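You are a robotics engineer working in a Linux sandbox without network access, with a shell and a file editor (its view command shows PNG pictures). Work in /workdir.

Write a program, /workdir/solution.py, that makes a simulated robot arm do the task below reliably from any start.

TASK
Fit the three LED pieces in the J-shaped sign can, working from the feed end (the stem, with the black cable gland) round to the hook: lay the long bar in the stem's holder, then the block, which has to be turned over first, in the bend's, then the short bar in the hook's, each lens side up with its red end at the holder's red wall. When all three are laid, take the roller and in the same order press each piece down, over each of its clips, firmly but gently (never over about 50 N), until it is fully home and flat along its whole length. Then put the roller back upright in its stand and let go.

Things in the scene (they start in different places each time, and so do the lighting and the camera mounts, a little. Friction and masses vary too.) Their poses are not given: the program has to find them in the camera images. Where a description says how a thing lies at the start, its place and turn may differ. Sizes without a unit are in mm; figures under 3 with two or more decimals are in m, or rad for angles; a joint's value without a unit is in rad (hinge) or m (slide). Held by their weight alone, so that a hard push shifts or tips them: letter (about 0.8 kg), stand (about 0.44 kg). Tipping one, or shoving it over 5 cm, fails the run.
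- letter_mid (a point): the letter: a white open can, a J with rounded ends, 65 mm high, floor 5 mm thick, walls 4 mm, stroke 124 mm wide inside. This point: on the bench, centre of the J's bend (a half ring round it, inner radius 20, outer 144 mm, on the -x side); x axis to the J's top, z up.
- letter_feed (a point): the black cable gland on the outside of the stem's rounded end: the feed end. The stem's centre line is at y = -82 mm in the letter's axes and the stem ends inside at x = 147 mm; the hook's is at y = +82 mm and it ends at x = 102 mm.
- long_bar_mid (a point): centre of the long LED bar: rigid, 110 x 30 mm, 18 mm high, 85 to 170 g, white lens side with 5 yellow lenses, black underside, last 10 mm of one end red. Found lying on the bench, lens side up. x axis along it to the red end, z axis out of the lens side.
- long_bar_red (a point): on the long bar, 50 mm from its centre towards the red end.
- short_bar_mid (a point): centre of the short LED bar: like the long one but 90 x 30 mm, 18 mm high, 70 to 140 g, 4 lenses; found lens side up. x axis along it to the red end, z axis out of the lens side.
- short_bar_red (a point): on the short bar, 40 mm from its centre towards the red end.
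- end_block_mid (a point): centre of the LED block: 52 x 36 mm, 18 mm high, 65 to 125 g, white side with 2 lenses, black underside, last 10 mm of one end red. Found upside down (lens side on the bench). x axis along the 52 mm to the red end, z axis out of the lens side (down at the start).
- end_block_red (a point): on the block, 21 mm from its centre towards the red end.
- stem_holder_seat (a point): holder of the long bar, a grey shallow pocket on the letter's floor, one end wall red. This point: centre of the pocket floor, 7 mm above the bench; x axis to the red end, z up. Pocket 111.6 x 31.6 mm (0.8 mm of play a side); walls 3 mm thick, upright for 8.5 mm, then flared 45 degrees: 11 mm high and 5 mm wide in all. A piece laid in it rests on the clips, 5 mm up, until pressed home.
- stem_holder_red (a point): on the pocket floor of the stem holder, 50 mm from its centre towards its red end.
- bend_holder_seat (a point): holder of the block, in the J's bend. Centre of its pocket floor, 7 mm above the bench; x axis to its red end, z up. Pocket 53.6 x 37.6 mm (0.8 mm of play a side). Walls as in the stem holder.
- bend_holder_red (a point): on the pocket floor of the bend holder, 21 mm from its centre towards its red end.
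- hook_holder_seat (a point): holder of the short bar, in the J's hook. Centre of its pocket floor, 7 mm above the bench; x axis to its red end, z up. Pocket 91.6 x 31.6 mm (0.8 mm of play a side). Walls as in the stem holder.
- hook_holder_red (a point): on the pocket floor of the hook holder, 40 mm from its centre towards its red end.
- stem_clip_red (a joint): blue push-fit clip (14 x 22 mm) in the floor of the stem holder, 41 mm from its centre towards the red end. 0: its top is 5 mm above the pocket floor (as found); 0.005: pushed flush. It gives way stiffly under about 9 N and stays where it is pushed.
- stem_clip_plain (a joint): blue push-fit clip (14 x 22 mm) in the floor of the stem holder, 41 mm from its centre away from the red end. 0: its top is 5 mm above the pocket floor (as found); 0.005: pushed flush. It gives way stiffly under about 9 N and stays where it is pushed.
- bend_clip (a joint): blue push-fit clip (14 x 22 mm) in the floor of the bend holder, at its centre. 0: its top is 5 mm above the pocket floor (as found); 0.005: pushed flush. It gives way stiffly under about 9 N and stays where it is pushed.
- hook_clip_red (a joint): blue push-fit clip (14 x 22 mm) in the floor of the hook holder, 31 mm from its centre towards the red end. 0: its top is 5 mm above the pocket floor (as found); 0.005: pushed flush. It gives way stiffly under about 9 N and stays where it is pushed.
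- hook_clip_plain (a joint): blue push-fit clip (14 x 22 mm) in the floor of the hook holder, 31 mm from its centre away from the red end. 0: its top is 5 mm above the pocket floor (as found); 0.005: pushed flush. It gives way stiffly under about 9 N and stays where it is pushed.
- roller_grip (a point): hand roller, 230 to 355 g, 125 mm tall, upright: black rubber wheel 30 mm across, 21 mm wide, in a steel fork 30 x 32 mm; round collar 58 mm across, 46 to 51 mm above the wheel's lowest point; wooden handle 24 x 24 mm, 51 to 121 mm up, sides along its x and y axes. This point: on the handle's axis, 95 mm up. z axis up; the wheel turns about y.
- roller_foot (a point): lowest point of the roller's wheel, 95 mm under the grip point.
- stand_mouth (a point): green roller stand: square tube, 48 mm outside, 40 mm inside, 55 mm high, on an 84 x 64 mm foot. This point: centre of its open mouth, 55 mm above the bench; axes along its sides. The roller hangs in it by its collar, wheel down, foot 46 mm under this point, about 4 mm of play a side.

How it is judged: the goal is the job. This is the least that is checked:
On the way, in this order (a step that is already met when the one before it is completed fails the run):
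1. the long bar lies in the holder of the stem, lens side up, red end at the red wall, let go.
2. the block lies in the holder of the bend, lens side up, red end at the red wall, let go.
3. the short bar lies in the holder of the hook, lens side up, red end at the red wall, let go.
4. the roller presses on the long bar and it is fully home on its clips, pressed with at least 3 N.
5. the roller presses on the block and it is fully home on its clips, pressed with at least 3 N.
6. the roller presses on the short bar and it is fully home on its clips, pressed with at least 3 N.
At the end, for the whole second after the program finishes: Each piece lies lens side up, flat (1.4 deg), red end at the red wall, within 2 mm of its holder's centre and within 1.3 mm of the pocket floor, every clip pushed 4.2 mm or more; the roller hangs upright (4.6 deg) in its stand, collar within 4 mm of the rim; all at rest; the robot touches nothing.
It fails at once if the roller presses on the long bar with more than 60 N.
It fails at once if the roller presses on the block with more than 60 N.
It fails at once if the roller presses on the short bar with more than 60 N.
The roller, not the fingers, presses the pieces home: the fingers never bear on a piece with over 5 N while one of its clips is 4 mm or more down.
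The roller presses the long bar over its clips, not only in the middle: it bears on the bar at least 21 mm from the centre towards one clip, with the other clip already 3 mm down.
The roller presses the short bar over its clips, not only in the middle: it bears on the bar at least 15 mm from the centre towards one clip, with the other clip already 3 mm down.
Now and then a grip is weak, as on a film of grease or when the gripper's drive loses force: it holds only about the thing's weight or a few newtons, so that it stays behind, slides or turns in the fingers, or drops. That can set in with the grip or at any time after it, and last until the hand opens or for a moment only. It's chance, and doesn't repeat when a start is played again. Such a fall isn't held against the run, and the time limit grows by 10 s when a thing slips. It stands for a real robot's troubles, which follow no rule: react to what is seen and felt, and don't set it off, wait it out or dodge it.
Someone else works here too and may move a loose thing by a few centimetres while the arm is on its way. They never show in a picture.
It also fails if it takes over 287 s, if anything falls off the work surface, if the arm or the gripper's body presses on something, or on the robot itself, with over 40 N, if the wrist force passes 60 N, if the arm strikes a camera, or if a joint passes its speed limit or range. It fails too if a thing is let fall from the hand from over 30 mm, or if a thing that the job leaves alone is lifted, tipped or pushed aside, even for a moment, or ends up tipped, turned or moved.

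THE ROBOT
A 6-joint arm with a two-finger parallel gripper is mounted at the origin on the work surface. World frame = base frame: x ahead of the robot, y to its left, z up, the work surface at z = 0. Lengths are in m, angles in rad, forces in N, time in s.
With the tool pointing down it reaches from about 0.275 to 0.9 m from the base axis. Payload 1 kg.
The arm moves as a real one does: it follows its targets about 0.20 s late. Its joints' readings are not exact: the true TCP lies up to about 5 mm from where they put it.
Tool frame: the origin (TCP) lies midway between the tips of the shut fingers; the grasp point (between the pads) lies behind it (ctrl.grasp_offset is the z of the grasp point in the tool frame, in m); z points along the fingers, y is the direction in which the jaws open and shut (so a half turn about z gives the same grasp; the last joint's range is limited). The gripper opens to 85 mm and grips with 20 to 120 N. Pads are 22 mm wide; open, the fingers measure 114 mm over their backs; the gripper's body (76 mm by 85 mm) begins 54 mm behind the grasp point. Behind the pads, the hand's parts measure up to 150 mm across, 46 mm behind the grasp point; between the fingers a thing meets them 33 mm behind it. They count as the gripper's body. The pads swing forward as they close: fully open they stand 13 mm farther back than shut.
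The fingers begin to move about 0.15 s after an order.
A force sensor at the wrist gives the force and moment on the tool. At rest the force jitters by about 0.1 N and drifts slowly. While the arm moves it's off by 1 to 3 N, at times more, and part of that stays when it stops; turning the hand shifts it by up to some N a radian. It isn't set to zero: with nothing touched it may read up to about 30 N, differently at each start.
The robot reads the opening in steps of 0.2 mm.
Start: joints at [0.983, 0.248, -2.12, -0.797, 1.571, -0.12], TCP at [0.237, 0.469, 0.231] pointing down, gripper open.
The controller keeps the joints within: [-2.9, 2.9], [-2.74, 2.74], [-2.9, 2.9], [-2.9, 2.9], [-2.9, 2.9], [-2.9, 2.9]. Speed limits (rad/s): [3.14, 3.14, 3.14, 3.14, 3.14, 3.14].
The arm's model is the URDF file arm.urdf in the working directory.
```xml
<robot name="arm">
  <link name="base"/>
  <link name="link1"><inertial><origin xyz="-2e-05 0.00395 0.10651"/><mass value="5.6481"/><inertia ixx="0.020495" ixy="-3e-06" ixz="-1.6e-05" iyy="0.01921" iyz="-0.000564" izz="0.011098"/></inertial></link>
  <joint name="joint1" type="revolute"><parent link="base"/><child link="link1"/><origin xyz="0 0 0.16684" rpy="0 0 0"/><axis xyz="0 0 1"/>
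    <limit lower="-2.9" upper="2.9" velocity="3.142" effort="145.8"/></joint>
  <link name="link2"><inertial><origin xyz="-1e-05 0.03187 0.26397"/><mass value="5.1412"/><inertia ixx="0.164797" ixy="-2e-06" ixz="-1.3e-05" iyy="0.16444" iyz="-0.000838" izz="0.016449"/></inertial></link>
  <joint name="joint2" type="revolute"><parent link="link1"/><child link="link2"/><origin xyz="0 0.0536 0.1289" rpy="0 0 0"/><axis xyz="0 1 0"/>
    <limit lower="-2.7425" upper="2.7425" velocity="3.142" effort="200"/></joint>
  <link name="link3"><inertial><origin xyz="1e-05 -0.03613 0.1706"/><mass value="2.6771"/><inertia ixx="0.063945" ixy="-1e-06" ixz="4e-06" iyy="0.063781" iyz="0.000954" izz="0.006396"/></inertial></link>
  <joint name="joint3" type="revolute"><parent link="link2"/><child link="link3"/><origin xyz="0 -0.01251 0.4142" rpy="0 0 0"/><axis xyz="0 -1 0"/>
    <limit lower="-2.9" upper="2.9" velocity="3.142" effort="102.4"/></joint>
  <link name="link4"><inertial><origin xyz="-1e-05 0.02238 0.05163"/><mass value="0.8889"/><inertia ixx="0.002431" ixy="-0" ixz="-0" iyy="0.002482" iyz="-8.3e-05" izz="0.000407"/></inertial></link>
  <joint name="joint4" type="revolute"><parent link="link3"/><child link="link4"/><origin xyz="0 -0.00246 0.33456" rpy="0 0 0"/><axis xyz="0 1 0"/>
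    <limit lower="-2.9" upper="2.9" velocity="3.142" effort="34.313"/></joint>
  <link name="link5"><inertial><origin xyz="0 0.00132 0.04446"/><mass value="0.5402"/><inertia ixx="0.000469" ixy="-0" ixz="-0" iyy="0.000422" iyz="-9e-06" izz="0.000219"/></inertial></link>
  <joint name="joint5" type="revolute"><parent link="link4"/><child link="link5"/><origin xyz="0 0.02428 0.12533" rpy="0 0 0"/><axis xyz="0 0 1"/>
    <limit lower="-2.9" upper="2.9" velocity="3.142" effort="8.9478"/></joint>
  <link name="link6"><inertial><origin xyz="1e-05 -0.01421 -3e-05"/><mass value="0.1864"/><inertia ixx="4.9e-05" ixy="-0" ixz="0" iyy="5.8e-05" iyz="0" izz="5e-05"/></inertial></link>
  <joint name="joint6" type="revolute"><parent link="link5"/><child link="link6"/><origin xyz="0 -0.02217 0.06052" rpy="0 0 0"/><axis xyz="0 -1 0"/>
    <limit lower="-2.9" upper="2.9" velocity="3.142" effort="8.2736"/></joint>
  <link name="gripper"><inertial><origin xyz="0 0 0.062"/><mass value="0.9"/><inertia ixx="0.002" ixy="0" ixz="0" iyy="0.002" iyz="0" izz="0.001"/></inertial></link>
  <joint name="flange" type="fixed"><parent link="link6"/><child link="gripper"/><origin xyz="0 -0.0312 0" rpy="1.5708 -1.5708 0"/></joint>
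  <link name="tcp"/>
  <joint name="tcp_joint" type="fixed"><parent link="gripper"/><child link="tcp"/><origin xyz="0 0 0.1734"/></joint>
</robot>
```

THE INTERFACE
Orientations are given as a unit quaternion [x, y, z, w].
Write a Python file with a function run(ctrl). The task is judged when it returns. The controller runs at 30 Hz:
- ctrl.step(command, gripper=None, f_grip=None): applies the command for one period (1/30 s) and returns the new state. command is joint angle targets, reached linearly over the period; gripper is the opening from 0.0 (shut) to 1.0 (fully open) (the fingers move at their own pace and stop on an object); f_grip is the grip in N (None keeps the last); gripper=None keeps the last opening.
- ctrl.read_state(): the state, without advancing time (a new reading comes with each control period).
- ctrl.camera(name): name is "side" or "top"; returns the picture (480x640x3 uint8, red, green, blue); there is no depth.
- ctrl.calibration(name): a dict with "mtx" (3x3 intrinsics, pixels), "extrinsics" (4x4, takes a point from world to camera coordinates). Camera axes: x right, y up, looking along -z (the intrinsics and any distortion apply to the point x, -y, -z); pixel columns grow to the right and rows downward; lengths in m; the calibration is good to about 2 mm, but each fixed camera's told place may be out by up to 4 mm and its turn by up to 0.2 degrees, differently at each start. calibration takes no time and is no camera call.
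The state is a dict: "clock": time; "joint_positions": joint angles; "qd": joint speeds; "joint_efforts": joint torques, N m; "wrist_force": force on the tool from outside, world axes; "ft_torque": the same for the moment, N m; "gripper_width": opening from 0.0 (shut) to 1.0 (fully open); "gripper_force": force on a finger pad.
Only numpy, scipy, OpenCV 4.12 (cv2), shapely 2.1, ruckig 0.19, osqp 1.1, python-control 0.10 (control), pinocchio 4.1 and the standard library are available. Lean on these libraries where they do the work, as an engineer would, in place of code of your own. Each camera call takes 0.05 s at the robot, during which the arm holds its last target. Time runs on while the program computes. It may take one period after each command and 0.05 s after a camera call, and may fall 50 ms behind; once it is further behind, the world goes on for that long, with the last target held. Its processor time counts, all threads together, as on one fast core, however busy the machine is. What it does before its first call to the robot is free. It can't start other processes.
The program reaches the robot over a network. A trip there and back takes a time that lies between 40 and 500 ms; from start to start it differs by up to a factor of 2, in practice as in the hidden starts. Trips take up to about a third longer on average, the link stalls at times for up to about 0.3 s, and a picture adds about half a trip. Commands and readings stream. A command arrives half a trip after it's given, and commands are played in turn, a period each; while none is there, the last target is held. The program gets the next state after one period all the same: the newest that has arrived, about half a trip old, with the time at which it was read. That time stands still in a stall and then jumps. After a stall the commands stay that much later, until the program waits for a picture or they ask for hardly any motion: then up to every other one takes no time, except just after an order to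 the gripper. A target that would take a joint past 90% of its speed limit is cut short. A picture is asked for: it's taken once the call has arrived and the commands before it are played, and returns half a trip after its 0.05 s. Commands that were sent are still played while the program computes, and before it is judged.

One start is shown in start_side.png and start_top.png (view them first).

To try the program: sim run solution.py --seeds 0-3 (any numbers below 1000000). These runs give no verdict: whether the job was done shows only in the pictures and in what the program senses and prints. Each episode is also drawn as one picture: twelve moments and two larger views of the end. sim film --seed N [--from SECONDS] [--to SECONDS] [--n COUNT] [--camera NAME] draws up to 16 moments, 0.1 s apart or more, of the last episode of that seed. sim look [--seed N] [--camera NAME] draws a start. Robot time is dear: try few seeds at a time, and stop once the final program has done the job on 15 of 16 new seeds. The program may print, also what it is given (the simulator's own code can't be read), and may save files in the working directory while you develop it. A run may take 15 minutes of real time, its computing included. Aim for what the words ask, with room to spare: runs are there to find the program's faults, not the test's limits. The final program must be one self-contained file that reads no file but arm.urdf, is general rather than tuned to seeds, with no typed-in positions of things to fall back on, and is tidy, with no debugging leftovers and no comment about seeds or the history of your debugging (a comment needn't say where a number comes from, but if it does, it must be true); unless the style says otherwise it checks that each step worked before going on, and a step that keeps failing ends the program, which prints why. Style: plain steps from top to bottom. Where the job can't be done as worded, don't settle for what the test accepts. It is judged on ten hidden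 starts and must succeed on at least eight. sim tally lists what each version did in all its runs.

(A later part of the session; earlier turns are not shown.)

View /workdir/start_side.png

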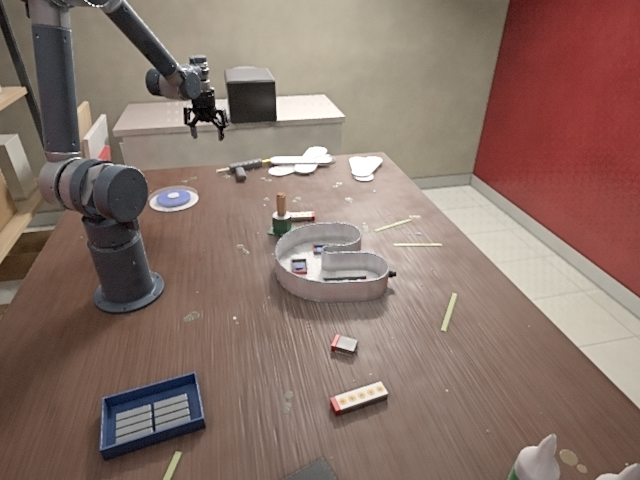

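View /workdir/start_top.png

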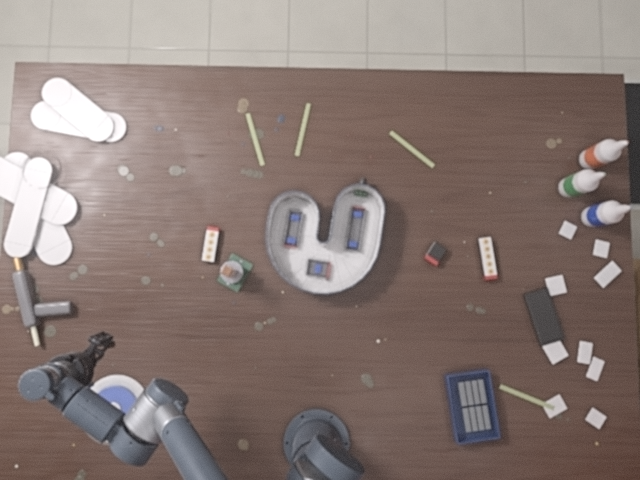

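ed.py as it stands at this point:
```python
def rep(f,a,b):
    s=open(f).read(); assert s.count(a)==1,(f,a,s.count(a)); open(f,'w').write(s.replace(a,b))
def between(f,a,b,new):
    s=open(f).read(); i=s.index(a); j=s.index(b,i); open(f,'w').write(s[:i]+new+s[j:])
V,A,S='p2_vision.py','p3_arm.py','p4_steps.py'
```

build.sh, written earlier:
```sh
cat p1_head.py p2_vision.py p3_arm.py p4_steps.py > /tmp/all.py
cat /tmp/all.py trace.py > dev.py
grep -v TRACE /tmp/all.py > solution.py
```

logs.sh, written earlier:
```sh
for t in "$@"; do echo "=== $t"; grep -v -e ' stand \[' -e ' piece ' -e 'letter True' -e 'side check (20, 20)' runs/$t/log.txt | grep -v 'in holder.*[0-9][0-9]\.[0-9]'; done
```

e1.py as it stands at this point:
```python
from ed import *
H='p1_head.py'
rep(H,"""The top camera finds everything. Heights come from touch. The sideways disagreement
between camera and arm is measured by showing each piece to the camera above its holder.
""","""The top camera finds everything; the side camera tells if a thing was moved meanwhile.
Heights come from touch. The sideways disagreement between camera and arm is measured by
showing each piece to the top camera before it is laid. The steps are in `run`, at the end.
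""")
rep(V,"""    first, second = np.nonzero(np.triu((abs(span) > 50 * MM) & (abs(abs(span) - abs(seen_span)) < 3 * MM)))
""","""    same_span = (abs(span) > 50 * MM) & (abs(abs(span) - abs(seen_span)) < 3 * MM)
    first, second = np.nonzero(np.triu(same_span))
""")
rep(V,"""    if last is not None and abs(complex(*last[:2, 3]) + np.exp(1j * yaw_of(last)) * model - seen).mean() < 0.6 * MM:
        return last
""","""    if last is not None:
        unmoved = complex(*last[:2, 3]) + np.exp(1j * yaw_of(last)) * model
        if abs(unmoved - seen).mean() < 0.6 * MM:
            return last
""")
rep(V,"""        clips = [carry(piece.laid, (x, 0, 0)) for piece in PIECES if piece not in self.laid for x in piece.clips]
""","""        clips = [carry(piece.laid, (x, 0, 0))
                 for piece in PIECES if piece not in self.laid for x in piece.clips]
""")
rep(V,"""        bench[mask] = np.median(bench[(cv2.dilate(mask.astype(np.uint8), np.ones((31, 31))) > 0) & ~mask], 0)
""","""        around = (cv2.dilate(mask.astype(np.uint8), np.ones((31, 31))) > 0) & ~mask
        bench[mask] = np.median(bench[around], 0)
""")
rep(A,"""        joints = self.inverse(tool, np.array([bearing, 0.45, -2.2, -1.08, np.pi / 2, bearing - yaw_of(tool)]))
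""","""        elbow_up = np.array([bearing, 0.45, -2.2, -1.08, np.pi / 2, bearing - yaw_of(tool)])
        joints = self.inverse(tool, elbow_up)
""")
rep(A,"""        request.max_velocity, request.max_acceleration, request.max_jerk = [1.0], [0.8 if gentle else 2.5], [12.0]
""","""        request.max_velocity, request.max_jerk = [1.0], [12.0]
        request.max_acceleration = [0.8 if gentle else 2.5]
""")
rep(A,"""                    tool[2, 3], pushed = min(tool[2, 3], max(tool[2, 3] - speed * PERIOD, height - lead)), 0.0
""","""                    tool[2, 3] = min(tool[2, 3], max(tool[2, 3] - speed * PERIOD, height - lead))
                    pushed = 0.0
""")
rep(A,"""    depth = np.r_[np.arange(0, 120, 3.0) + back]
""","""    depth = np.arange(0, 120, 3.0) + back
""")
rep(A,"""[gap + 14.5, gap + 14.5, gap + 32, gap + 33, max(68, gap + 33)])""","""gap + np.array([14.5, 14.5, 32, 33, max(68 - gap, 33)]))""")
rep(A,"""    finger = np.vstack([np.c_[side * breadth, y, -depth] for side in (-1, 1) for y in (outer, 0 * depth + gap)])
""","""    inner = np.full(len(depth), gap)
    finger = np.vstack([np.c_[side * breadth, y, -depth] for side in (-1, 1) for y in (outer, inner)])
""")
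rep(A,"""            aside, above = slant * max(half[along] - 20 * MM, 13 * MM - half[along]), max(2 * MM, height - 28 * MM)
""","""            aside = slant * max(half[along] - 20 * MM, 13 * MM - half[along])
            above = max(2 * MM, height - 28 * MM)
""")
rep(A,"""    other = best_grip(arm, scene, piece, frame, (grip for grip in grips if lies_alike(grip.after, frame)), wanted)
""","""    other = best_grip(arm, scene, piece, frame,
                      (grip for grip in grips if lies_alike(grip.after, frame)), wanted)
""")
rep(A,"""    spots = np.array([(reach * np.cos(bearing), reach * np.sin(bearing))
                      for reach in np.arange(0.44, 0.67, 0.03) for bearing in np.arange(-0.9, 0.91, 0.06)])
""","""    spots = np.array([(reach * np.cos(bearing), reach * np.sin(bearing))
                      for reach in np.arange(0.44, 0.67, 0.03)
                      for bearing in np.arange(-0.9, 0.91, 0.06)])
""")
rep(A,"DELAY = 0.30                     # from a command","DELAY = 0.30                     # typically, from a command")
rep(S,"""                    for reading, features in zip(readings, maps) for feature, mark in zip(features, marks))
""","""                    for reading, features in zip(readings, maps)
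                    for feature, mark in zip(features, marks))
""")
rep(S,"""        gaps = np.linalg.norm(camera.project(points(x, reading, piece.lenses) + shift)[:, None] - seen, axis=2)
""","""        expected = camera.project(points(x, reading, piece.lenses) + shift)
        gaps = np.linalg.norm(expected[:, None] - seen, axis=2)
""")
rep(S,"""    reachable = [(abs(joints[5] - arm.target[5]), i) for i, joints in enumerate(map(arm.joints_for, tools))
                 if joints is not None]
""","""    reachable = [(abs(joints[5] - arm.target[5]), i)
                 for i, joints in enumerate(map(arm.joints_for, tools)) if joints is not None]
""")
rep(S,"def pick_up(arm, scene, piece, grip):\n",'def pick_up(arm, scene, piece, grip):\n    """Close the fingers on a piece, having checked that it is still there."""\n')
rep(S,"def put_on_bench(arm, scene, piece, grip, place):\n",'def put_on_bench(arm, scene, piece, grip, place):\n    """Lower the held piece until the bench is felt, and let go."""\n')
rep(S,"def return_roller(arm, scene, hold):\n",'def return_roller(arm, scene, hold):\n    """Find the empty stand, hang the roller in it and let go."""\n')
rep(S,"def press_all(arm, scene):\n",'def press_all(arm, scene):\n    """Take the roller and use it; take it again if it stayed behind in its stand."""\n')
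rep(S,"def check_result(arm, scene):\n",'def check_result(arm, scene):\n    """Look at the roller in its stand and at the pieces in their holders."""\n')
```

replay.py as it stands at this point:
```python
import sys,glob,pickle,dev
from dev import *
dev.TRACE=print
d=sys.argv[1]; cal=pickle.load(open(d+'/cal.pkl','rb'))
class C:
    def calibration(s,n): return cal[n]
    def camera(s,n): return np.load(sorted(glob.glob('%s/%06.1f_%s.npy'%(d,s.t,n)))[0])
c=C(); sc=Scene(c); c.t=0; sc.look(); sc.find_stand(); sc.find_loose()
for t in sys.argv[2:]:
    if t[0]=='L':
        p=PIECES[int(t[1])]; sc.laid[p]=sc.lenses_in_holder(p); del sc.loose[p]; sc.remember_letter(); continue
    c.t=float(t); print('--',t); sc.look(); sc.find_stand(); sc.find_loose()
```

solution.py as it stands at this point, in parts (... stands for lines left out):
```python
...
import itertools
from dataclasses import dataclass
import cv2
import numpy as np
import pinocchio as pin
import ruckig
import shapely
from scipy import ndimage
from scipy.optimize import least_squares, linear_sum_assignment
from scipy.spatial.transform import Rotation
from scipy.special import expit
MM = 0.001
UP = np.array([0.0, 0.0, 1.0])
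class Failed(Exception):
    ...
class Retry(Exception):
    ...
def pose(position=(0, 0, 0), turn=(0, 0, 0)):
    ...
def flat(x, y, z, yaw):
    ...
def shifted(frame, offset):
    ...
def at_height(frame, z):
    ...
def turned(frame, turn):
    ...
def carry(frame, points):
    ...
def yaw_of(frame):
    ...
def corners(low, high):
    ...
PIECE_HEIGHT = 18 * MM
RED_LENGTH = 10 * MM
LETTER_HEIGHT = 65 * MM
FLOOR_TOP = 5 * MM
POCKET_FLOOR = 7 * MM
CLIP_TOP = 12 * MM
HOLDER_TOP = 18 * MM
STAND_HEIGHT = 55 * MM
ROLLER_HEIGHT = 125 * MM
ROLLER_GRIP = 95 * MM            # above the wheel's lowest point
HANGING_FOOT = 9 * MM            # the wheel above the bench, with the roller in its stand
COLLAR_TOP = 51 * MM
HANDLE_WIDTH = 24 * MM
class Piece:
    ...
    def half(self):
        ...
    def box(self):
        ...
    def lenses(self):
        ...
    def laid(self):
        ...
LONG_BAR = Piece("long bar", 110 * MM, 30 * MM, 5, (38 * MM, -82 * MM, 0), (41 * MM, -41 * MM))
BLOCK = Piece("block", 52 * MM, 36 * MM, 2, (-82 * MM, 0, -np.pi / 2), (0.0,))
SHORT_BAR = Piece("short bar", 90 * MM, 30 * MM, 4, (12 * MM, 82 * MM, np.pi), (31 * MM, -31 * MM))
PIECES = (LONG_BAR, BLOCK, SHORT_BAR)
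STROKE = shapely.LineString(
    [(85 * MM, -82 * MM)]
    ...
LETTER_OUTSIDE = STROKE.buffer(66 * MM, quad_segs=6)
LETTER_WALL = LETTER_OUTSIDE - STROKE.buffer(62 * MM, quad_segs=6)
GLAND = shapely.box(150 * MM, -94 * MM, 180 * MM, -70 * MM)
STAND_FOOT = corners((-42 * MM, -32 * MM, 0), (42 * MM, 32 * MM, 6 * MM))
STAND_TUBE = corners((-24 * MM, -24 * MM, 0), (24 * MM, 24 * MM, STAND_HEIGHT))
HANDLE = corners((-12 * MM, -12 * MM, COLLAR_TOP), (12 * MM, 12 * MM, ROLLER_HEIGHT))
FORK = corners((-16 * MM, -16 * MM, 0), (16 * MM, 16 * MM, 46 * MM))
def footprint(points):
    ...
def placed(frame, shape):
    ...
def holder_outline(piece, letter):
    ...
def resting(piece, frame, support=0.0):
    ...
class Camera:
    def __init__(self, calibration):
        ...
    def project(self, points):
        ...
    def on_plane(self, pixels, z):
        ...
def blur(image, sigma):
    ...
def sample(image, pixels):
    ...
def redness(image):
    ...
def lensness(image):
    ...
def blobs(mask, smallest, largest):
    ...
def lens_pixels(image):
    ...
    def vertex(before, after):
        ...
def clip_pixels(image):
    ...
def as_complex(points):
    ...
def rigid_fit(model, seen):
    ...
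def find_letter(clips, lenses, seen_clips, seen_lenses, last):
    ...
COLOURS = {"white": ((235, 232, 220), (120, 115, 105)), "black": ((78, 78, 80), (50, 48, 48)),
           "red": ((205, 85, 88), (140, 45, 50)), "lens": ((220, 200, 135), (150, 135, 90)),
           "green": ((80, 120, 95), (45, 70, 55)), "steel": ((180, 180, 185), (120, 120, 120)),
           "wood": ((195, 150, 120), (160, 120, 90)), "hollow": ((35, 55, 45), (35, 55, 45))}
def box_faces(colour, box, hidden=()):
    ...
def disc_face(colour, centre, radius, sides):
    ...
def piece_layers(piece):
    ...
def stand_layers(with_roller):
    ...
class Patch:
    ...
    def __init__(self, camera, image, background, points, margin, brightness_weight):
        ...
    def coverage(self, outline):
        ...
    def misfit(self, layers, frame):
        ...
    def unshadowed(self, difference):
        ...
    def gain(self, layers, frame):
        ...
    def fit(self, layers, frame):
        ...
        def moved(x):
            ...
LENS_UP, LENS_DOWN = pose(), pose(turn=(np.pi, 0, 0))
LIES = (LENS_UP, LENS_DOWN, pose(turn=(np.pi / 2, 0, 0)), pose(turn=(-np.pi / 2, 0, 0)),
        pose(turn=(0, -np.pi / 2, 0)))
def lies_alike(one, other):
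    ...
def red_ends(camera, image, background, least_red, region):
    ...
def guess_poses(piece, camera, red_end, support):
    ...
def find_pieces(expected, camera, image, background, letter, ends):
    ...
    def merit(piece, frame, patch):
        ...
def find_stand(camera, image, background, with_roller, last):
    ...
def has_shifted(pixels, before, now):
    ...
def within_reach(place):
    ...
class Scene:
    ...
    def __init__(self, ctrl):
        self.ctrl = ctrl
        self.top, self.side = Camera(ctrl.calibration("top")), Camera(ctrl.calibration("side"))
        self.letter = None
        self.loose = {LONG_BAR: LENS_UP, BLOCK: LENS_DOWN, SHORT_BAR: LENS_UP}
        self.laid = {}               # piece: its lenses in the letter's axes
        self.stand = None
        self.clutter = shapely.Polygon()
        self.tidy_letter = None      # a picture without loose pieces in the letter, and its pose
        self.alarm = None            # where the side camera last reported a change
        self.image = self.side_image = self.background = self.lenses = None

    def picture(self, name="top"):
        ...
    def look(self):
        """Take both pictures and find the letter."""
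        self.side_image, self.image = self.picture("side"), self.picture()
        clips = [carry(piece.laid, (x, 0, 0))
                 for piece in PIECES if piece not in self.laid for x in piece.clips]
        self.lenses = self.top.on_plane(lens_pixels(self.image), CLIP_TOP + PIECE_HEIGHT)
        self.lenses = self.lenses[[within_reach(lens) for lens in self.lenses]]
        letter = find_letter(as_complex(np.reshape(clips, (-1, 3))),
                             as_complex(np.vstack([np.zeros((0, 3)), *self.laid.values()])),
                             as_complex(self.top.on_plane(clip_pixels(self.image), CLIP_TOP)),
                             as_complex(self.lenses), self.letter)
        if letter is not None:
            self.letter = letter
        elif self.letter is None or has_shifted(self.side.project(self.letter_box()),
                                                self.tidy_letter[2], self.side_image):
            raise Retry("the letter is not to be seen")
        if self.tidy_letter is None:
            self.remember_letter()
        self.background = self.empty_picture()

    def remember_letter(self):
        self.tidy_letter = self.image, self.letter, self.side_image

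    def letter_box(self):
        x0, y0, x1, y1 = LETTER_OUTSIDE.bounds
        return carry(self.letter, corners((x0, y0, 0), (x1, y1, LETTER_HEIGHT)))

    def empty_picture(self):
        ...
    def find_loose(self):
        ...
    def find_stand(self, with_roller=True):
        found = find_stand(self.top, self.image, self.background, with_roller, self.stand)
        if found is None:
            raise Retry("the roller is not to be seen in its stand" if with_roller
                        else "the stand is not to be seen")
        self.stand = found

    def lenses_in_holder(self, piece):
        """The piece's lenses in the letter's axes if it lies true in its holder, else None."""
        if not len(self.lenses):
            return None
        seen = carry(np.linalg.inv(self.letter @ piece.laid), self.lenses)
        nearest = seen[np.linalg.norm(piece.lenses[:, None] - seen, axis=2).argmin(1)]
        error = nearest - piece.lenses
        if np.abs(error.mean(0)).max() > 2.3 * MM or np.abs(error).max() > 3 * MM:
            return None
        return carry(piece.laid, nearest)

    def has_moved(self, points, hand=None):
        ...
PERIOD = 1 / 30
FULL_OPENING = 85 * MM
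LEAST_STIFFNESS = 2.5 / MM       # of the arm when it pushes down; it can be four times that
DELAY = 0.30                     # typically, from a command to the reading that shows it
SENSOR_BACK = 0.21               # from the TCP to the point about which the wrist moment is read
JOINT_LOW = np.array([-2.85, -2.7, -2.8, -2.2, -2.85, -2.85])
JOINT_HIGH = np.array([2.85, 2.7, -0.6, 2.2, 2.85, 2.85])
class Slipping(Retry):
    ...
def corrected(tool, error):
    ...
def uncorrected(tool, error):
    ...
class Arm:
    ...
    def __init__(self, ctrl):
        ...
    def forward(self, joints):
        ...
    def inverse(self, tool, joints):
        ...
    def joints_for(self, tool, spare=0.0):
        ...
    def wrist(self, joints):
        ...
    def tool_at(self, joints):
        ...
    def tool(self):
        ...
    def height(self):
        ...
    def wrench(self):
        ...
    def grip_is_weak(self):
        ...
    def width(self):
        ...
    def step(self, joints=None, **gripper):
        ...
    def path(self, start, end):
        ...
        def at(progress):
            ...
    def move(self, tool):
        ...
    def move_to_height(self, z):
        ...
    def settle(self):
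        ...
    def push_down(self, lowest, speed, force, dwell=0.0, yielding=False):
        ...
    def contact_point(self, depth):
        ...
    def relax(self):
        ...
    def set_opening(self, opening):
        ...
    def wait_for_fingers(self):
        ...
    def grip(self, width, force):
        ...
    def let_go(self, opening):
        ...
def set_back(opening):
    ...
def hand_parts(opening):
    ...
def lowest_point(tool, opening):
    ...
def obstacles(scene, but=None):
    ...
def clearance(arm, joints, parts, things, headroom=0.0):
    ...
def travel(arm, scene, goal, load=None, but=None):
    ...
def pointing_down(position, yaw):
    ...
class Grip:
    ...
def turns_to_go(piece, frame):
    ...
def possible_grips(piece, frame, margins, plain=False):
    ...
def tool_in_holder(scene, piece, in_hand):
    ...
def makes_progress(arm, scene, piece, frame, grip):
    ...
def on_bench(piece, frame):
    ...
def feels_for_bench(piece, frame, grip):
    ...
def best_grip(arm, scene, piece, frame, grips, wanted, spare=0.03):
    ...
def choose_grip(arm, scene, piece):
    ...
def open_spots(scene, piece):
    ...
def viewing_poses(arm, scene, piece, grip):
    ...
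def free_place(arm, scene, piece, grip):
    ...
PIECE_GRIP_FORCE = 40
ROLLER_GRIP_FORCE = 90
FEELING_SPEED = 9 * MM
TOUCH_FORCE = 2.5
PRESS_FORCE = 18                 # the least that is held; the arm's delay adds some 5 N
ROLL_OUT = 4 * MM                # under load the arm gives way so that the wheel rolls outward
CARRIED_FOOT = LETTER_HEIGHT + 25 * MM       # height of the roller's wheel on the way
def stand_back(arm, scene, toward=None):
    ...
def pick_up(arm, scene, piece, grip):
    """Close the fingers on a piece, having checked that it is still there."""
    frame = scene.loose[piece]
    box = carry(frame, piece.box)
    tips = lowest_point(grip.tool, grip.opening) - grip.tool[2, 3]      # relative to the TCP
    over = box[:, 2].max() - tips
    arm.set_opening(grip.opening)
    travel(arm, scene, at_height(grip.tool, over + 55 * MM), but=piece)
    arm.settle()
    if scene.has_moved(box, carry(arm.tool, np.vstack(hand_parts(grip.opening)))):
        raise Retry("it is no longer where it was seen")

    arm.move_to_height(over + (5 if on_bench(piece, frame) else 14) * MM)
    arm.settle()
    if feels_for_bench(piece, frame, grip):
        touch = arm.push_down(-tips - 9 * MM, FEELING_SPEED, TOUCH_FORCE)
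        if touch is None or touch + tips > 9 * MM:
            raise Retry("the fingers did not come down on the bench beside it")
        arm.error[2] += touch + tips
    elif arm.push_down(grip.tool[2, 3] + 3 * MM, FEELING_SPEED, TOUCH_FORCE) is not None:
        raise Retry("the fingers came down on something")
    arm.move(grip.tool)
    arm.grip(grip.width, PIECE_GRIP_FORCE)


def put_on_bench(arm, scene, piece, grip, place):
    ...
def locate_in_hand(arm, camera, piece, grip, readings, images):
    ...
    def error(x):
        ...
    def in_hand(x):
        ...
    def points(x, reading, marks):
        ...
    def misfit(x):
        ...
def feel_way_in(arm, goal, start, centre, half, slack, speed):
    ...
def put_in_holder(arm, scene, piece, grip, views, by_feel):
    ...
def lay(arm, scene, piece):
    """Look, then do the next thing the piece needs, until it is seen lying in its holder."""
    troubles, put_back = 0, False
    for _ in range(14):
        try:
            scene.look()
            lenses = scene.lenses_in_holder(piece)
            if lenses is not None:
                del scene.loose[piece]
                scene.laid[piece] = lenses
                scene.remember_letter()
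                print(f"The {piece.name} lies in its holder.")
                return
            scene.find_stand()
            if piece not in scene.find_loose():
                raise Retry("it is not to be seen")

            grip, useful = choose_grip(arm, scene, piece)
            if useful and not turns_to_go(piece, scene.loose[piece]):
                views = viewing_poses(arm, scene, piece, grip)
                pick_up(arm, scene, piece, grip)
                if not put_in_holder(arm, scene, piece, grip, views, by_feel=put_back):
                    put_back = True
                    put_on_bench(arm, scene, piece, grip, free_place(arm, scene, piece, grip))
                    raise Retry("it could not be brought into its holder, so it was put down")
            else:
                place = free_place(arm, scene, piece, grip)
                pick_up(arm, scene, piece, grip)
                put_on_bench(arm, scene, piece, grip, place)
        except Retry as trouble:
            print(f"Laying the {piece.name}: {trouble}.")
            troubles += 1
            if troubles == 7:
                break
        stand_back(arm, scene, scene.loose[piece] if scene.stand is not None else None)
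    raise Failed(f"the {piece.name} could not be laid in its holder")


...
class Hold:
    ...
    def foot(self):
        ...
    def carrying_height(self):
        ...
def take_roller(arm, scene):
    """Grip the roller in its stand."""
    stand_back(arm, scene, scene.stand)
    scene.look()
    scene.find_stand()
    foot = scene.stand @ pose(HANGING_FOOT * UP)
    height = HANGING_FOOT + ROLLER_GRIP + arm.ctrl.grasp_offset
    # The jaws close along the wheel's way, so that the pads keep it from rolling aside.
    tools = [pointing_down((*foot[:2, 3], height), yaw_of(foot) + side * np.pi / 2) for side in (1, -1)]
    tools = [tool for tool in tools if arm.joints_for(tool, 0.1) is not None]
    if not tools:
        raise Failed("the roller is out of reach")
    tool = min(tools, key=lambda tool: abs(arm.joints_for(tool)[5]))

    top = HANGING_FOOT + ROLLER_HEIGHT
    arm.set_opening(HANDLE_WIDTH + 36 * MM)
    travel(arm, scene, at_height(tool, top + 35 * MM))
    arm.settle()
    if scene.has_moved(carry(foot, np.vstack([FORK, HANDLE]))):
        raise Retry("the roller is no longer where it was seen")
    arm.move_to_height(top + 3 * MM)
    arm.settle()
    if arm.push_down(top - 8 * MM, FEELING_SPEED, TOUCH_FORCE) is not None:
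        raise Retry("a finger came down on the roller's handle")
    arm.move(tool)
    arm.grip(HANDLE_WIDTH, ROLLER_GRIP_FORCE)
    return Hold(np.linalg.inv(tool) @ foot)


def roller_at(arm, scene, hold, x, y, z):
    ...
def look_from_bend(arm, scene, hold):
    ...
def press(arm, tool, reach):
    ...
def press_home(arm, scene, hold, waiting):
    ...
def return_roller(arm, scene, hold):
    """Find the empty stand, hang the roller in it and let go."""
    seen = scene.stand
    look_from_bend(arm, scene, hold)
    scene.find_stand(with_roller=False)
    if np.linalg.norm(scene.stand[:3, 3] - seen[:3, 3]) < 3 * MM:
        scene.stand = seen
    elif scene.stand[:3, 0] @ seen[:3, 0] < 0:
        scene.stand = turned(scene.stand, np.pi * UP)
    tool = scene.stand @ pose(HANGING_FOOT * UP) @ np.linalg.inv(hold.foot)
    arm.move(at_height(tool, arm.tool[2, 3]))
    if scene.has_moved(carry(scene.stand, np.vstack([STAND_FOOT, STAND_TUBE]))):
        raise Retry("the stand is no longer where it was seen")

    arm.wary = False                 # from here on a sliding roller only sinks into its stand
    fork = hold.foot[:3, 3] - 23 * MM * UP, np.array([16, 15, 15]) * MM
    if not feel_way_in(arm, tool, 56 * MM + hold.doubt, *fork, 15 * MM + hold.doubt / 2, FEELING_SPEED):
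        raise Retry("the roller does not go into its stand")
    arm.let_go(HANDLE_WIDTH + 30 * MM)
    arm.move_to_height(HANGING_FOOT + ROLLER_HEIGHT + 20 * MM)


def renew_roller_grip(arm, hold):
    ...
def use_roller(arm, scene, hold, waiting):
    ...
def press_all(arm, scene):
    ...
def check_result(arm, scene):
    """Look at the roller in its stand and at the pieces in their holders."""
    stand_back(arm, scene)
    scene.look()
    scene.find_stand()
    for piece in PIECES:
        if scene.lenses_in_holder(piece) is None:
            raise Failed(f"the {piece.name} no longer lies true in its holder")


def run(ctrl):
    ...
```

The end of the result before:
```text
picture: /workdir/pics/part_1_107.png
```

```bash
cd /workdir && rm -rf runs/*; sim run dev.py --seeds 107 | head -3; grep -h "letter\|in holder\|feel\|press\|##\|!!\|error" runs/*/log.txt
```

View /workdir/pics/part_1_107.png

```text
seed 107: ran (178.28 s, 3.35 s of it while the program computed)
  peaks (forces smoothed over 0.04 s; joint_speed as a share of its limit): {'wrist_N': 23.07, 'joint_speed': 0.57}
  printed:
   0.0 letter True [532.6 -66.7] 7.92
   0.0 in holder long bar [[139.2, 119.2, 99.2, 79.2, 59.2], [1.5, 1.5, 1.5, 1.5, 1.5]]
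  13.0   error [ 0.5  1.7 -0.2  0.   0.3] sd [4.3 2.1 3.4 2.9]
  21.6   feel 2.91 1.39 at [1.  0.5] caught [ 0.74 -0.33]
  24.9 letter True [533.2 -67.5] 7.81
  24.9 in holder long bar [[1.6, 1.7, 1.5, 2.5, 2.1], [1.7, 1.5, 1.7, 2.1, 2.1]]
  24.9 ## The long bar lies in its holder.
  24.9 letter True [533.2 -67.5] 7.81
  24.9 in holder block [[96.0, 75.0], [76.6, 76.6]]
  42.3 letter True [533.2 -67.5] 7.81
  42.3 in holder block [[95.9, 74.9], [76.6, 76.6]]
  59.3 letter True [533.2 -67.5] 7.81
  59.3 in holder block [[95.9, 74.9], [76.5, 76.5]]
  72.8   error [ 4.6  3.2 -0.1 -0.7  0.2] sd [1.4 1.9 3.3 2.9]
  80.1   feel 3.06 2.81 at [-0.7  0.8] caught [0.32 0.57]
  83.5   feel 3.19 1.27 at [-0.5 -1.7] caught [ 3.02 -0.35]
  86.6 letter True [533.2 -67.5] 7.81
  86.6 in holder block [[-1.5, -0.7], [0.3, 0.4]]
  86.6 ## The block lies in its holder.
  86.6 letter True [533.2 -67.5] 7.81
  86.6 in holder short bar [[128.7, 108.7, 88.7, 68.7], [64.9, 64.9, 64.9, 64.9]]
  99.8   error [ 1.8  3.5 -0.3 -5.6  0.3] sd [0.9 1.5 2.1 2.9]
 106.0   feel 3.58 1.30 at [-0.2 -0.8] caught [-0.75  1.96]
 109.3 letter True [533.2 -67.5] 7.81
 109.3 in holder short bar [[0.5, 0.0, 0.6, 0.6], [-0.2, -0.0, -0.1, -0.0]]
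 109.3 ## The short bar lies in its holder.
 110.9 letter True [533.2 -67.5] 7.81
 119.0 letter True [533.2 -67.5] 7.81
 126.5   press 0.1 [6.1 0.3]
 132.0   press 0.88 [7.6 0.3]
 137.0   press 0.23 [4.7 0.1]
 142.0   press 0.3 [6.7 0.7]
 142.5 ## The long bar is pressed home.
 147.5   press 0.02 [6.7 0.5]
 148.0 ## The block is pressed home.
 152.3   press 1.17 [6.2 0.5]
 157.0   press 0.26 [6.9 0.7]
 161.9   press 0.13 [6.5 0.7]
 162.4 ## The short bar is pressed home.
 164.0 letter True [532.5 -67.2] 7.66
 173.1   feel 0.70 0.70 at [ 0. -0.] caught [ 3.16 -3.99]
 176.3 letter True [532.5 -67.2] 7.66
 176.3 in holder long bar [[1.5, 1.9, 2.0, 1.9, 1.8], [1.8, 2.0, 1.9, 2.3, 2.4]]
 176.3 in holder block [[-1.2, -0.2], [0.5, 0.9]]
 176.3 in holder short bar [[0.2, 0.1, 0.8, 0.6], [0.2, 0.4, 0.3, 0.6]]
 176.3 ## Done: the pieces are home and the roller is back in its stand.
```

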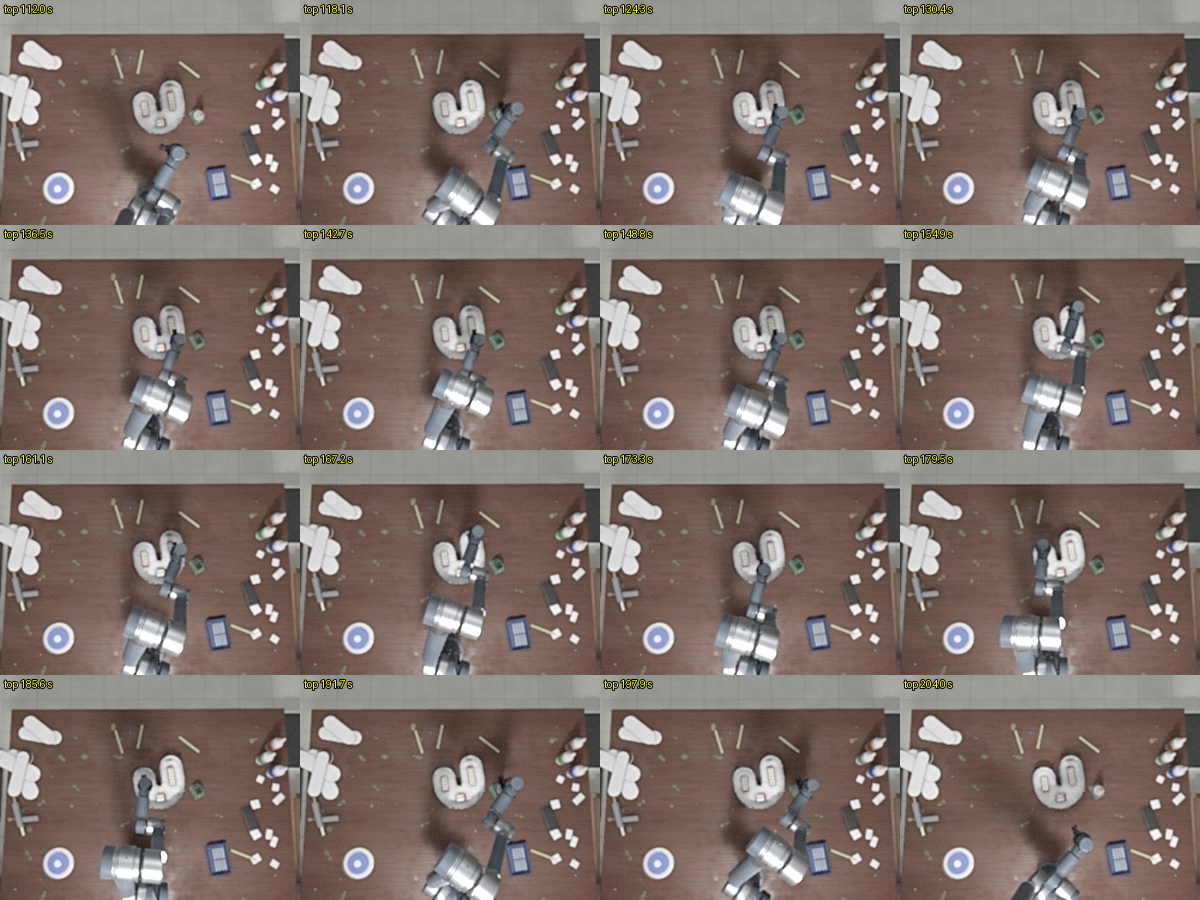

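```bash
cd /workdir && cp -r runs/* keep/ && T=$(ls runs) && cat > e1.py <<'E'
from ed import *
rep(V,"""        self.laid = {}               # piece: its lenses in the letter's axes
""","""        self.clips = {piece: carry(piece.laid, np.outer(piece.clips, (1, 0, 0))) for piece in PIECES}
        self.laid = {}               # piece: its lenses; these and the clips are in the letter's axes
""")
rep(V,"""        clips = [carry(piece.laid, (x, 0, 0))
                 for piece in PIECES if piece not in self.laid for x in piece.clips]
""","""        clips = [clip for piece in PIECES if piece not in self.laid for clip in self.clips[piece]]
        seen_clips = self.top.on_plane(clip_pixels(self.image), CLIP_TOP)
""")
rep(V,"""                             as_complex(self.top.on_plane(clip_pixels(self.image), CLIP_TOP)),
                             as_complex(self.lenses), self.letter)""","""                             as_complex(seen_clips), as_complex(self.lenses), self.letter)""")
rep(V,"""        if self.tidy_letter is None:
            self.remember_letter()
        self.background = self.empty_picture()
""","""        if self.tidy_letter is None:
            self.remember_letter()
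            self.remember_clips(carry(np.linalg.inv(self.letter), seen_clips))
        self.background = self.empty_picture()

    def remember_clips(self, seen):
        \"\"\"Note the clips as this light shows them, so that later fits to a few of them agree.\"\"\"
        for clip in itertools.chain(*self.clips.values()):
            gaps = np.linalg.norm(seen[:, :2] - clip[:2], axis=1)
            if gaps.min() < 2 * MM:
                clip[:2] = seen[gaps.argmin(), :2]
""")
E
python e1.py && sh build.sh && ls keep keep/$T | head -40; python replay.py keep/$T 24.9 L0 86.6 L1 109.3 L2 2>&1 | grep "letter\|holder";python replay.py keep/55382 45.4 L0 | grep "letter\|holder"; python replay.py keep/41567 51.8 L0 | grep "letter\|holder"
```

```text
keep:
08997
41567
55382

keep/08997:
0000.0_side.npy
0000.0_top.npy
0003.0_side.npy
0010.8_top.npy
0013.0_show.pkl
0013.0_top.npy
0015.8_side.npy
0024.9_side.npy
0024.9_top.npy
0028.7_side.npy
0042.3_side.npy
0042.3_top.npy
0045.0_side.npy
0059.3_side.npy
0059.3_top.npy
0062.6_side.npy
0070.5_top.npy
0072.8_show.pkl
0072.8_top.npy
0075.7_side.npy
0086.6_side.npy
0086.6_top.npy
0089.6_side.npy
0097.5_top.npy
0099.8_show.pkl
0099.8_top.npy
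0102.3_side.npy
0109.3_side.npy
0109.3_top.npy
0110.9_side.npy
0110.9_top.npy
0113.2_side.npy
0119.0_side.npy
0119.0_top.npy
letter True [532.6 -66.7] 7.92
letter True [533.  -67.4] 7.75
in holder long bar [[1.8, 1.9, 1.8, 2.8, 2.4], [1.4, 1.4, 1.7, 1.9, 2.0]]
letter True [533.  -67.4] 7.75
in holder block [[-1.4, -0.5], [0.5, 0.7]]
letter True [533.  -67.4] 7.75
in holder short bar [[0.4, -0.1, 0.5, 0.5], [-0.2, 0.0, 0.0, 0.1]]
letter True [577.6 -21.9] -8.31
letter True [577.6 -21.9] -8.31
in holder long bar [[-0.6, -0.7, -0.2, -0.3, -0.0], [-1.6, -1.2, -1.3, -0.8, -0.5]]
letter True [501.8 -36.7] -11.29
letter True [503.7 -37.5] -10.74
in holder long bar [[0.6, 1.0, 1.0, 1.3, 1.7], [0.2, 0.2, -0.1, -0.2, -0.2]]
```

```bash
cd /workdir && cat > zz.py <<'E'
import sys,glob,pickle,dev
from dev import *
d='keep/08997'; cal=pickle.load(open(d+'/cal.pkl','rb'))
class C:
    def calibration(s,n): return cal[n]
    def camera(s,n): return np.load(sorted(glob.glob('%s/%06.1f_%s.npy'%(d,s.t,n)))[0])
c=C(); sc=Scene(c); ims=[]; print(sc.top.centre)
for c.t in (0,24.9,176.3):
    if c.t<100: sc.look()
    else: sc.image=sc.picture()
    if c.t==0: L0=sc.letter
    xs,ys=np.meshgrid(np.arange(-150,170,.5)*MM,np.arange(-150,150,.5)*MM)
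    P=sc.top.project(carry(L0,np.dstack([xs,ys,xs*0+.025]))).astype(np.float32)
    im=cv2.remap(sc.image,P[...,0],P[...,1],cv2.INTER_CUBIC).clip(0,255).astype(np.uint8)[...,::-1].copy()
    for p in PIECES:
        o=shapely.get_coordinates(footprint(carry(p.laid,p.box)))
        cv2.polylines(im,[((o+.15)*2000).astype(np.int32)],True,(0,255,0),1)
    ims.append(im)
    print(np.round(carry(np.linalg.inv(L0),sc.top.on_plane(clip_pixels(sc.image),CLIP_TOP))*1e3,1)[:,:2].tolist()[:12])
cv2.imwrite('/tmp/a.png',np.hstack(ims))
E
python zz.py
```

View /tmp/a.png

```text
[ 0.37359098 -0.00715947  1.37958248]
[[79.0, -81.7], [43.0, 82.0], [-3.4, -81.9], [-18.9, 81.8], [-81.7, -0.1]]
[[43.5, 81.4], [-18.1, 80.8], [-81.7, -0.7]]
[]
```

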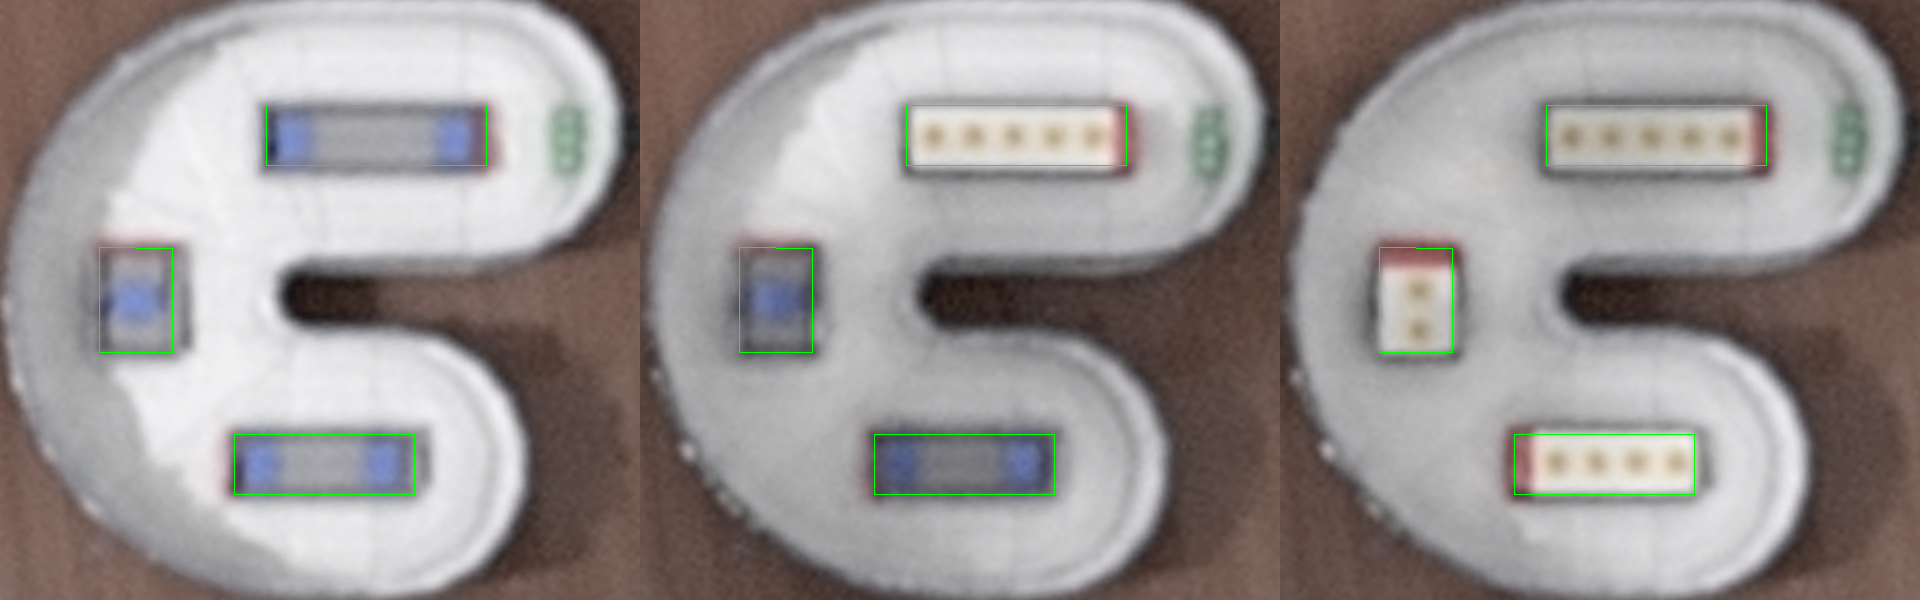

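```bash
cd /workdir && cat > e1.py <<'E'
from ed import *
rep(V,"""        self.clips = {piece: carry(piece.laid, np.outer(piece.clips, (1, 0, 0))) for piece in PIECES}
        self.laid = {}               # piece: its lenses; these and the clips are in the letter's axes
""","""        self.laid = {}               # piece: its lenses in the letter's axes
""")
rep(V,"""        clips = [clip for piece in PIECES if piece not in self.laid for clip in self.clips[piece]]
        seen_clips = self.top.on_plane(clip_pixels(self.image), CLIP_TOP)
""","""        clips = [carry(piece.laid, (x, 0, 0))
                 for piece in PIECES if piece not in self.laid for x in piece.clips]
        seen_clips = self.top.on_plane(clip_pixels(self.image), CLIP_TOP)
""")
rep(V,"""            self.remember_clips(carry(np.linalg.inv(self.letter), seen_clips))
""","")
between(V,"    def remember_clips","    def remember_letter","")
rep(V,'''    def lenses_in_holder(self, piece):
        """The piece's lenses in the letter's axes if it lies true in its holder, else None."""
''','''    def lenses_in_holder(self, piece, felt_in):
        """The piece's lenses in the letter's axes if it lies true in its holder, else None.

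        Shadows shift what is seen by a millimetre or two; a piece `felt_in` is forgiven that.
        """
''')
rep(V,"""        if np.abs(error.mean(0)).max() > 2.3 * MM or np.abs(error).max() > 3 * MM:
""","""        tolerance = (3.5 if felt_in else 2.2) * MM
        if np.abs(error.mean(0)).max() > tolerance or np.abs(error).max() > tolerance + 0.8 * MM:
""")
rep(S,"    troubles, put_back = 0, False\n","    troubles, put_back, felt_in = 0, False, False\n")
rep(S,"            lenses = scene.lenses_in_holder(piece)\n","            lenses, felt_in = scene.lenses_in_holder(piece, felt_in), False\n")
rep(S,"""                if not put_in_holder(arm, scene, piece, grip, views, by_feel=put_back):
""","""                felt_in = put_in_holder(arm, scene, piece, grip, views, by_feel=put_back)
                if not felt_in:
""")
rep(S,"scene.lenses_in_holder(piece) is None","scene.lenses_in_holder(piece, felt_in=True) is None")
rep(S,'"it is no longer where it was seen"','"it may have been moved, so it is looked for again"')
rep(S,'"the roller is no longer where it was seen"','"the roller may have been moved, so it is looked for again"')
rep(S,'"the stand is no longer where it was seen"','"the stand may have been moved, so it is looked for again"')
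E
python e1.py && sh build.sh && diff final_v1.py solution.py; sed -i 's/lenses_in_holder(p)/lenses_in_holder(p,True)/' replay.py; rm -rf runs/*; sim run dev.py --seeds 100 | head -2; sh logs.sh $(ls runs) | grep -v "press\|contact"
```

```text
502a503
>         seen_clips = self.top.on_plane(clip_pixels(self.image), CLIP_TOP)
507,508c508
<                              as_complex(self.top.on_plane(clip_pixels(self.image), CLIP_TOP)),
<                              as_complex(self.lenses), self.letter)
---
>                              as_complex(seen_clips), as_complex(self.lenses), self.letter)
574,575c574,578
<     def lenses_in_holder(self, piece):
<         """The piece's lenses in the letter's axes if it lies true in its holder, else None."""
---
>     def lenses_in_holder(self, piece, felt_in):
>         """The piece's lenses in the letter's axes if it lies true in its holder, else None.
> 
>         Shadows shift what is seen by a millimetre or two; a piece `felt_in` is forgiven that.
>         """
581c584,585
<         if np.abs(error.mean(0)).max() > 2.3 * MM or np.abs(error).max() > 3 * MM:
---
>         tolerance = (3.5 if felt_in else 2.2) * MM
>         if np.abs(error.mean(0)).max() > tolerance or np.abs(error).max() > tolerance + 0.8 * MM:
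1104c1108
<         raise Retry("it is no longer where it was seen")
---
>         raise Retry("it may have been moved, so it is looked for again")
1256c1260
<     troubles, put_back = 0, False
---
>     troubles, put_back, felt_in = 0, False, False
1260c1264
<             lenses = scene.lenses_in_holder(piece)
---
>             lenses, felt_in = scene.lenses_in_holder(piece, felt_in), False
1275c1279,1280
<                 if not put_in_holder(arm, scene, piece, grip, views, by_feel=put_back):
---
>                 felt_in = put_in_holder(arm, scene, piece, grip, views, by_feel=put_back)
>                 if not felt_in:
1329c1334
<         raise Retry("the roller is no longer where it was seen")
---
>         raise Retry("the roller may have been moved, so it is looked for again")
1414c1419
<         raise Retry("the stand is no longer where it was seen")
---
>         raise Retry("the stand may have been moved, so it is looked for again")
1494c1499
<         if scene.lenses_in_holder(piece) is None:
---
>         if scene.lenses_in_holder(piece, felt_in=True) is None:
seed 100: ran (229.33 s, 4.62 s of it while the program computed)
  peaks (forces smoothed over 0.04 s; joint_speed as a share of its limit): {'wrist_N': 22.53, 'joint_speed': 0.67}
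=== 40326
   0.0 grip long bar True room 13.0 open 56 [-0.  0. -1.] [ 0.34  0.86 -2.18 -1.46  1.57  2.2 ]
   7.5   dz -0.42 at [0.481 0.239]
   8.6   grip width 28.5 force 44.1
  13.6   show [3, 3] 0.57 [0. 0. 0. 0. 0. 0. 0.] [-10.5  -4.5   0. ]
  13.6   fit [ 4.3  4.1 -0.7  0.6 -0.5  1.4 -1. ] res [-0.13 -0.1   0.02  0.2   0.1  -0.01 -0.11 -0.08  0.01  0.15  0.11 -0.19]
  13.6   error [ 4.3  4.1 -0.4 -0.7  0.6] sd [1.6 1.6 3.5 2.9]
  21.3   feel 4.22 0.42 at [-2.5  0.7] caught [ 1.08 -3.76]
  24.7 in holder long bar [[-1.2, -0.8, -0.9, -0.6, -0.2], [0.5, 0.6, 0.7, 1.0, 0.7]]
  24.7 ## The long bar lies in its holder.
  24.7 grip block False room 10.0 open 72 [-0. -0. -1.] [-0.86  0.86 -2.29 -1.58  1.57  0.16]
  31.6   dz -0.55 at [ 0.369 -0.34 ]
  32.6   grip width 50.5 force 46.0
  38.0   put down, expected 5.0
  41.2 grip block True room 10.0 open 72 [-0.06  0.7  -0.71] [-1.04  0.79 -1.85 -0.34  1.88  0.33]
  47.8   grip width 50.6 force 42.1
  54.2   put down, expected 13.5
  57.6 grip block True room 10.0 open 72 [ 0.3   0.64 -0.71] [-1.16  0.76 -2.07 -0.67  2.13  0.67]
  65.6   grip width 51.7 force 2.6
  66.2 ## Laying the block: the fingers did not close on it squarely and firmly.
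  68.6 grip block True room 10.0 open 72 [ 0.28  0.65 -0.71] [-1.15  0.77 -2.05 -0.65  2.12  0.66]
  76.4   grip width 50.6 force 44.8
  76.6 !! weak grip 33.4
  84.2   put down, expected 10.5
  84.3 !! weak over 33.3
  87.6 grip block True room 10.0 open 56 [-0. -0. -1.] [-0.9   0.86 -2.38 -1.66  1.57  0.03]
  94.8   dz -0.61 at [ 0.338 -0.33 ]
  95.9   grip width 34.5 force 44.1
 101.2   show [2, 0] 0.99 [0. 0. 0. 0. 0. 4. 0.] [ 0.  -1.5  0. ]
 106.3   put down, expected 7.4
 106.9 ## Laying the block: it could not be brought into its holder, so it was put down.
 109.5 grip block True room 10.0 open 56 [-0. -0. -1.] [-0.9   0.86 -2.38 -1.67  1.57  0.03]
 116.1   dz -0.62 at [ 0.337 -0.328]
 117.1   grip width 34.5 force 44.0
 122.5   show [2, 0] 1.0 [0. 0. 0. 0. 0. 4. 0.] [ 0.  -1.5  0. ]
 129.3   feel 3.40 3.09 at [0.  0.9] caught [-0.64  1.23]
 132.1   feel 3.61 1.21 at [-0.  -1.8] caught [ 0.8  -2.13]
 135.2 in holder block [[-0.5, 0.6], [-0.9, -0.7]]
 135.2 ## The block lies in its holder.
 135.2 grip short bar True room 10.0 open 50 [ 0. -0. -1.] [ 0.6   0.98 -1.64 -1.05  1.57 -0.39]
 142.7   dz -0.04 at [0.533 0.443]
 143.7   grip width 28.5 force 43.6
 148.4   show [2, 2] 0.52 [0. 0. 0. 0. 0. 0. 0.] [0. 0. 0.]
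 148.4   fit [ 0.1  0.1 -0.3  0.1 -0.4  0.7  0.7] res [-0.02 -0.07  0.    0.05 -0.04 -0.13  0.06  0.13]
 148.4   error [ 4.3  4.1 -0.  -1.   0.6] sd [1.7 1.8 3.1 2.9]
 155.9   feel 3.48 1.13 at [-1.   0.7] caught [-1.49 -0.73]
 159.3 in holder short bar [[0.3, 0.2, 0.4, 1.3], [-0.8, -0.9, -0.8, -0.9]]
 159.3 ## The short bar lies in its holder.
 167.2   grip width 22.9 force 88.4
 224.2   feel 0.74 0.74 at [ 0.4 -0.2] caught [0.65 0.19]
 227.5 in holder long bar [[-0.8, -0.9, -0.7, -0.8, -0.5], [0.8, 1.2, 1.0, 1.0, 1.3]]
 227.5 in holder block [[-0.7, 0.2], [-0.3, -0.0]]
 227.5 in holder short bar [[0.3, 0.0, 0.9, 1.0], [-0.6, -0.5, -0.3, -0.3]]
 227.5 ## Done: the pieces are home and the roller is back in its stand.
```

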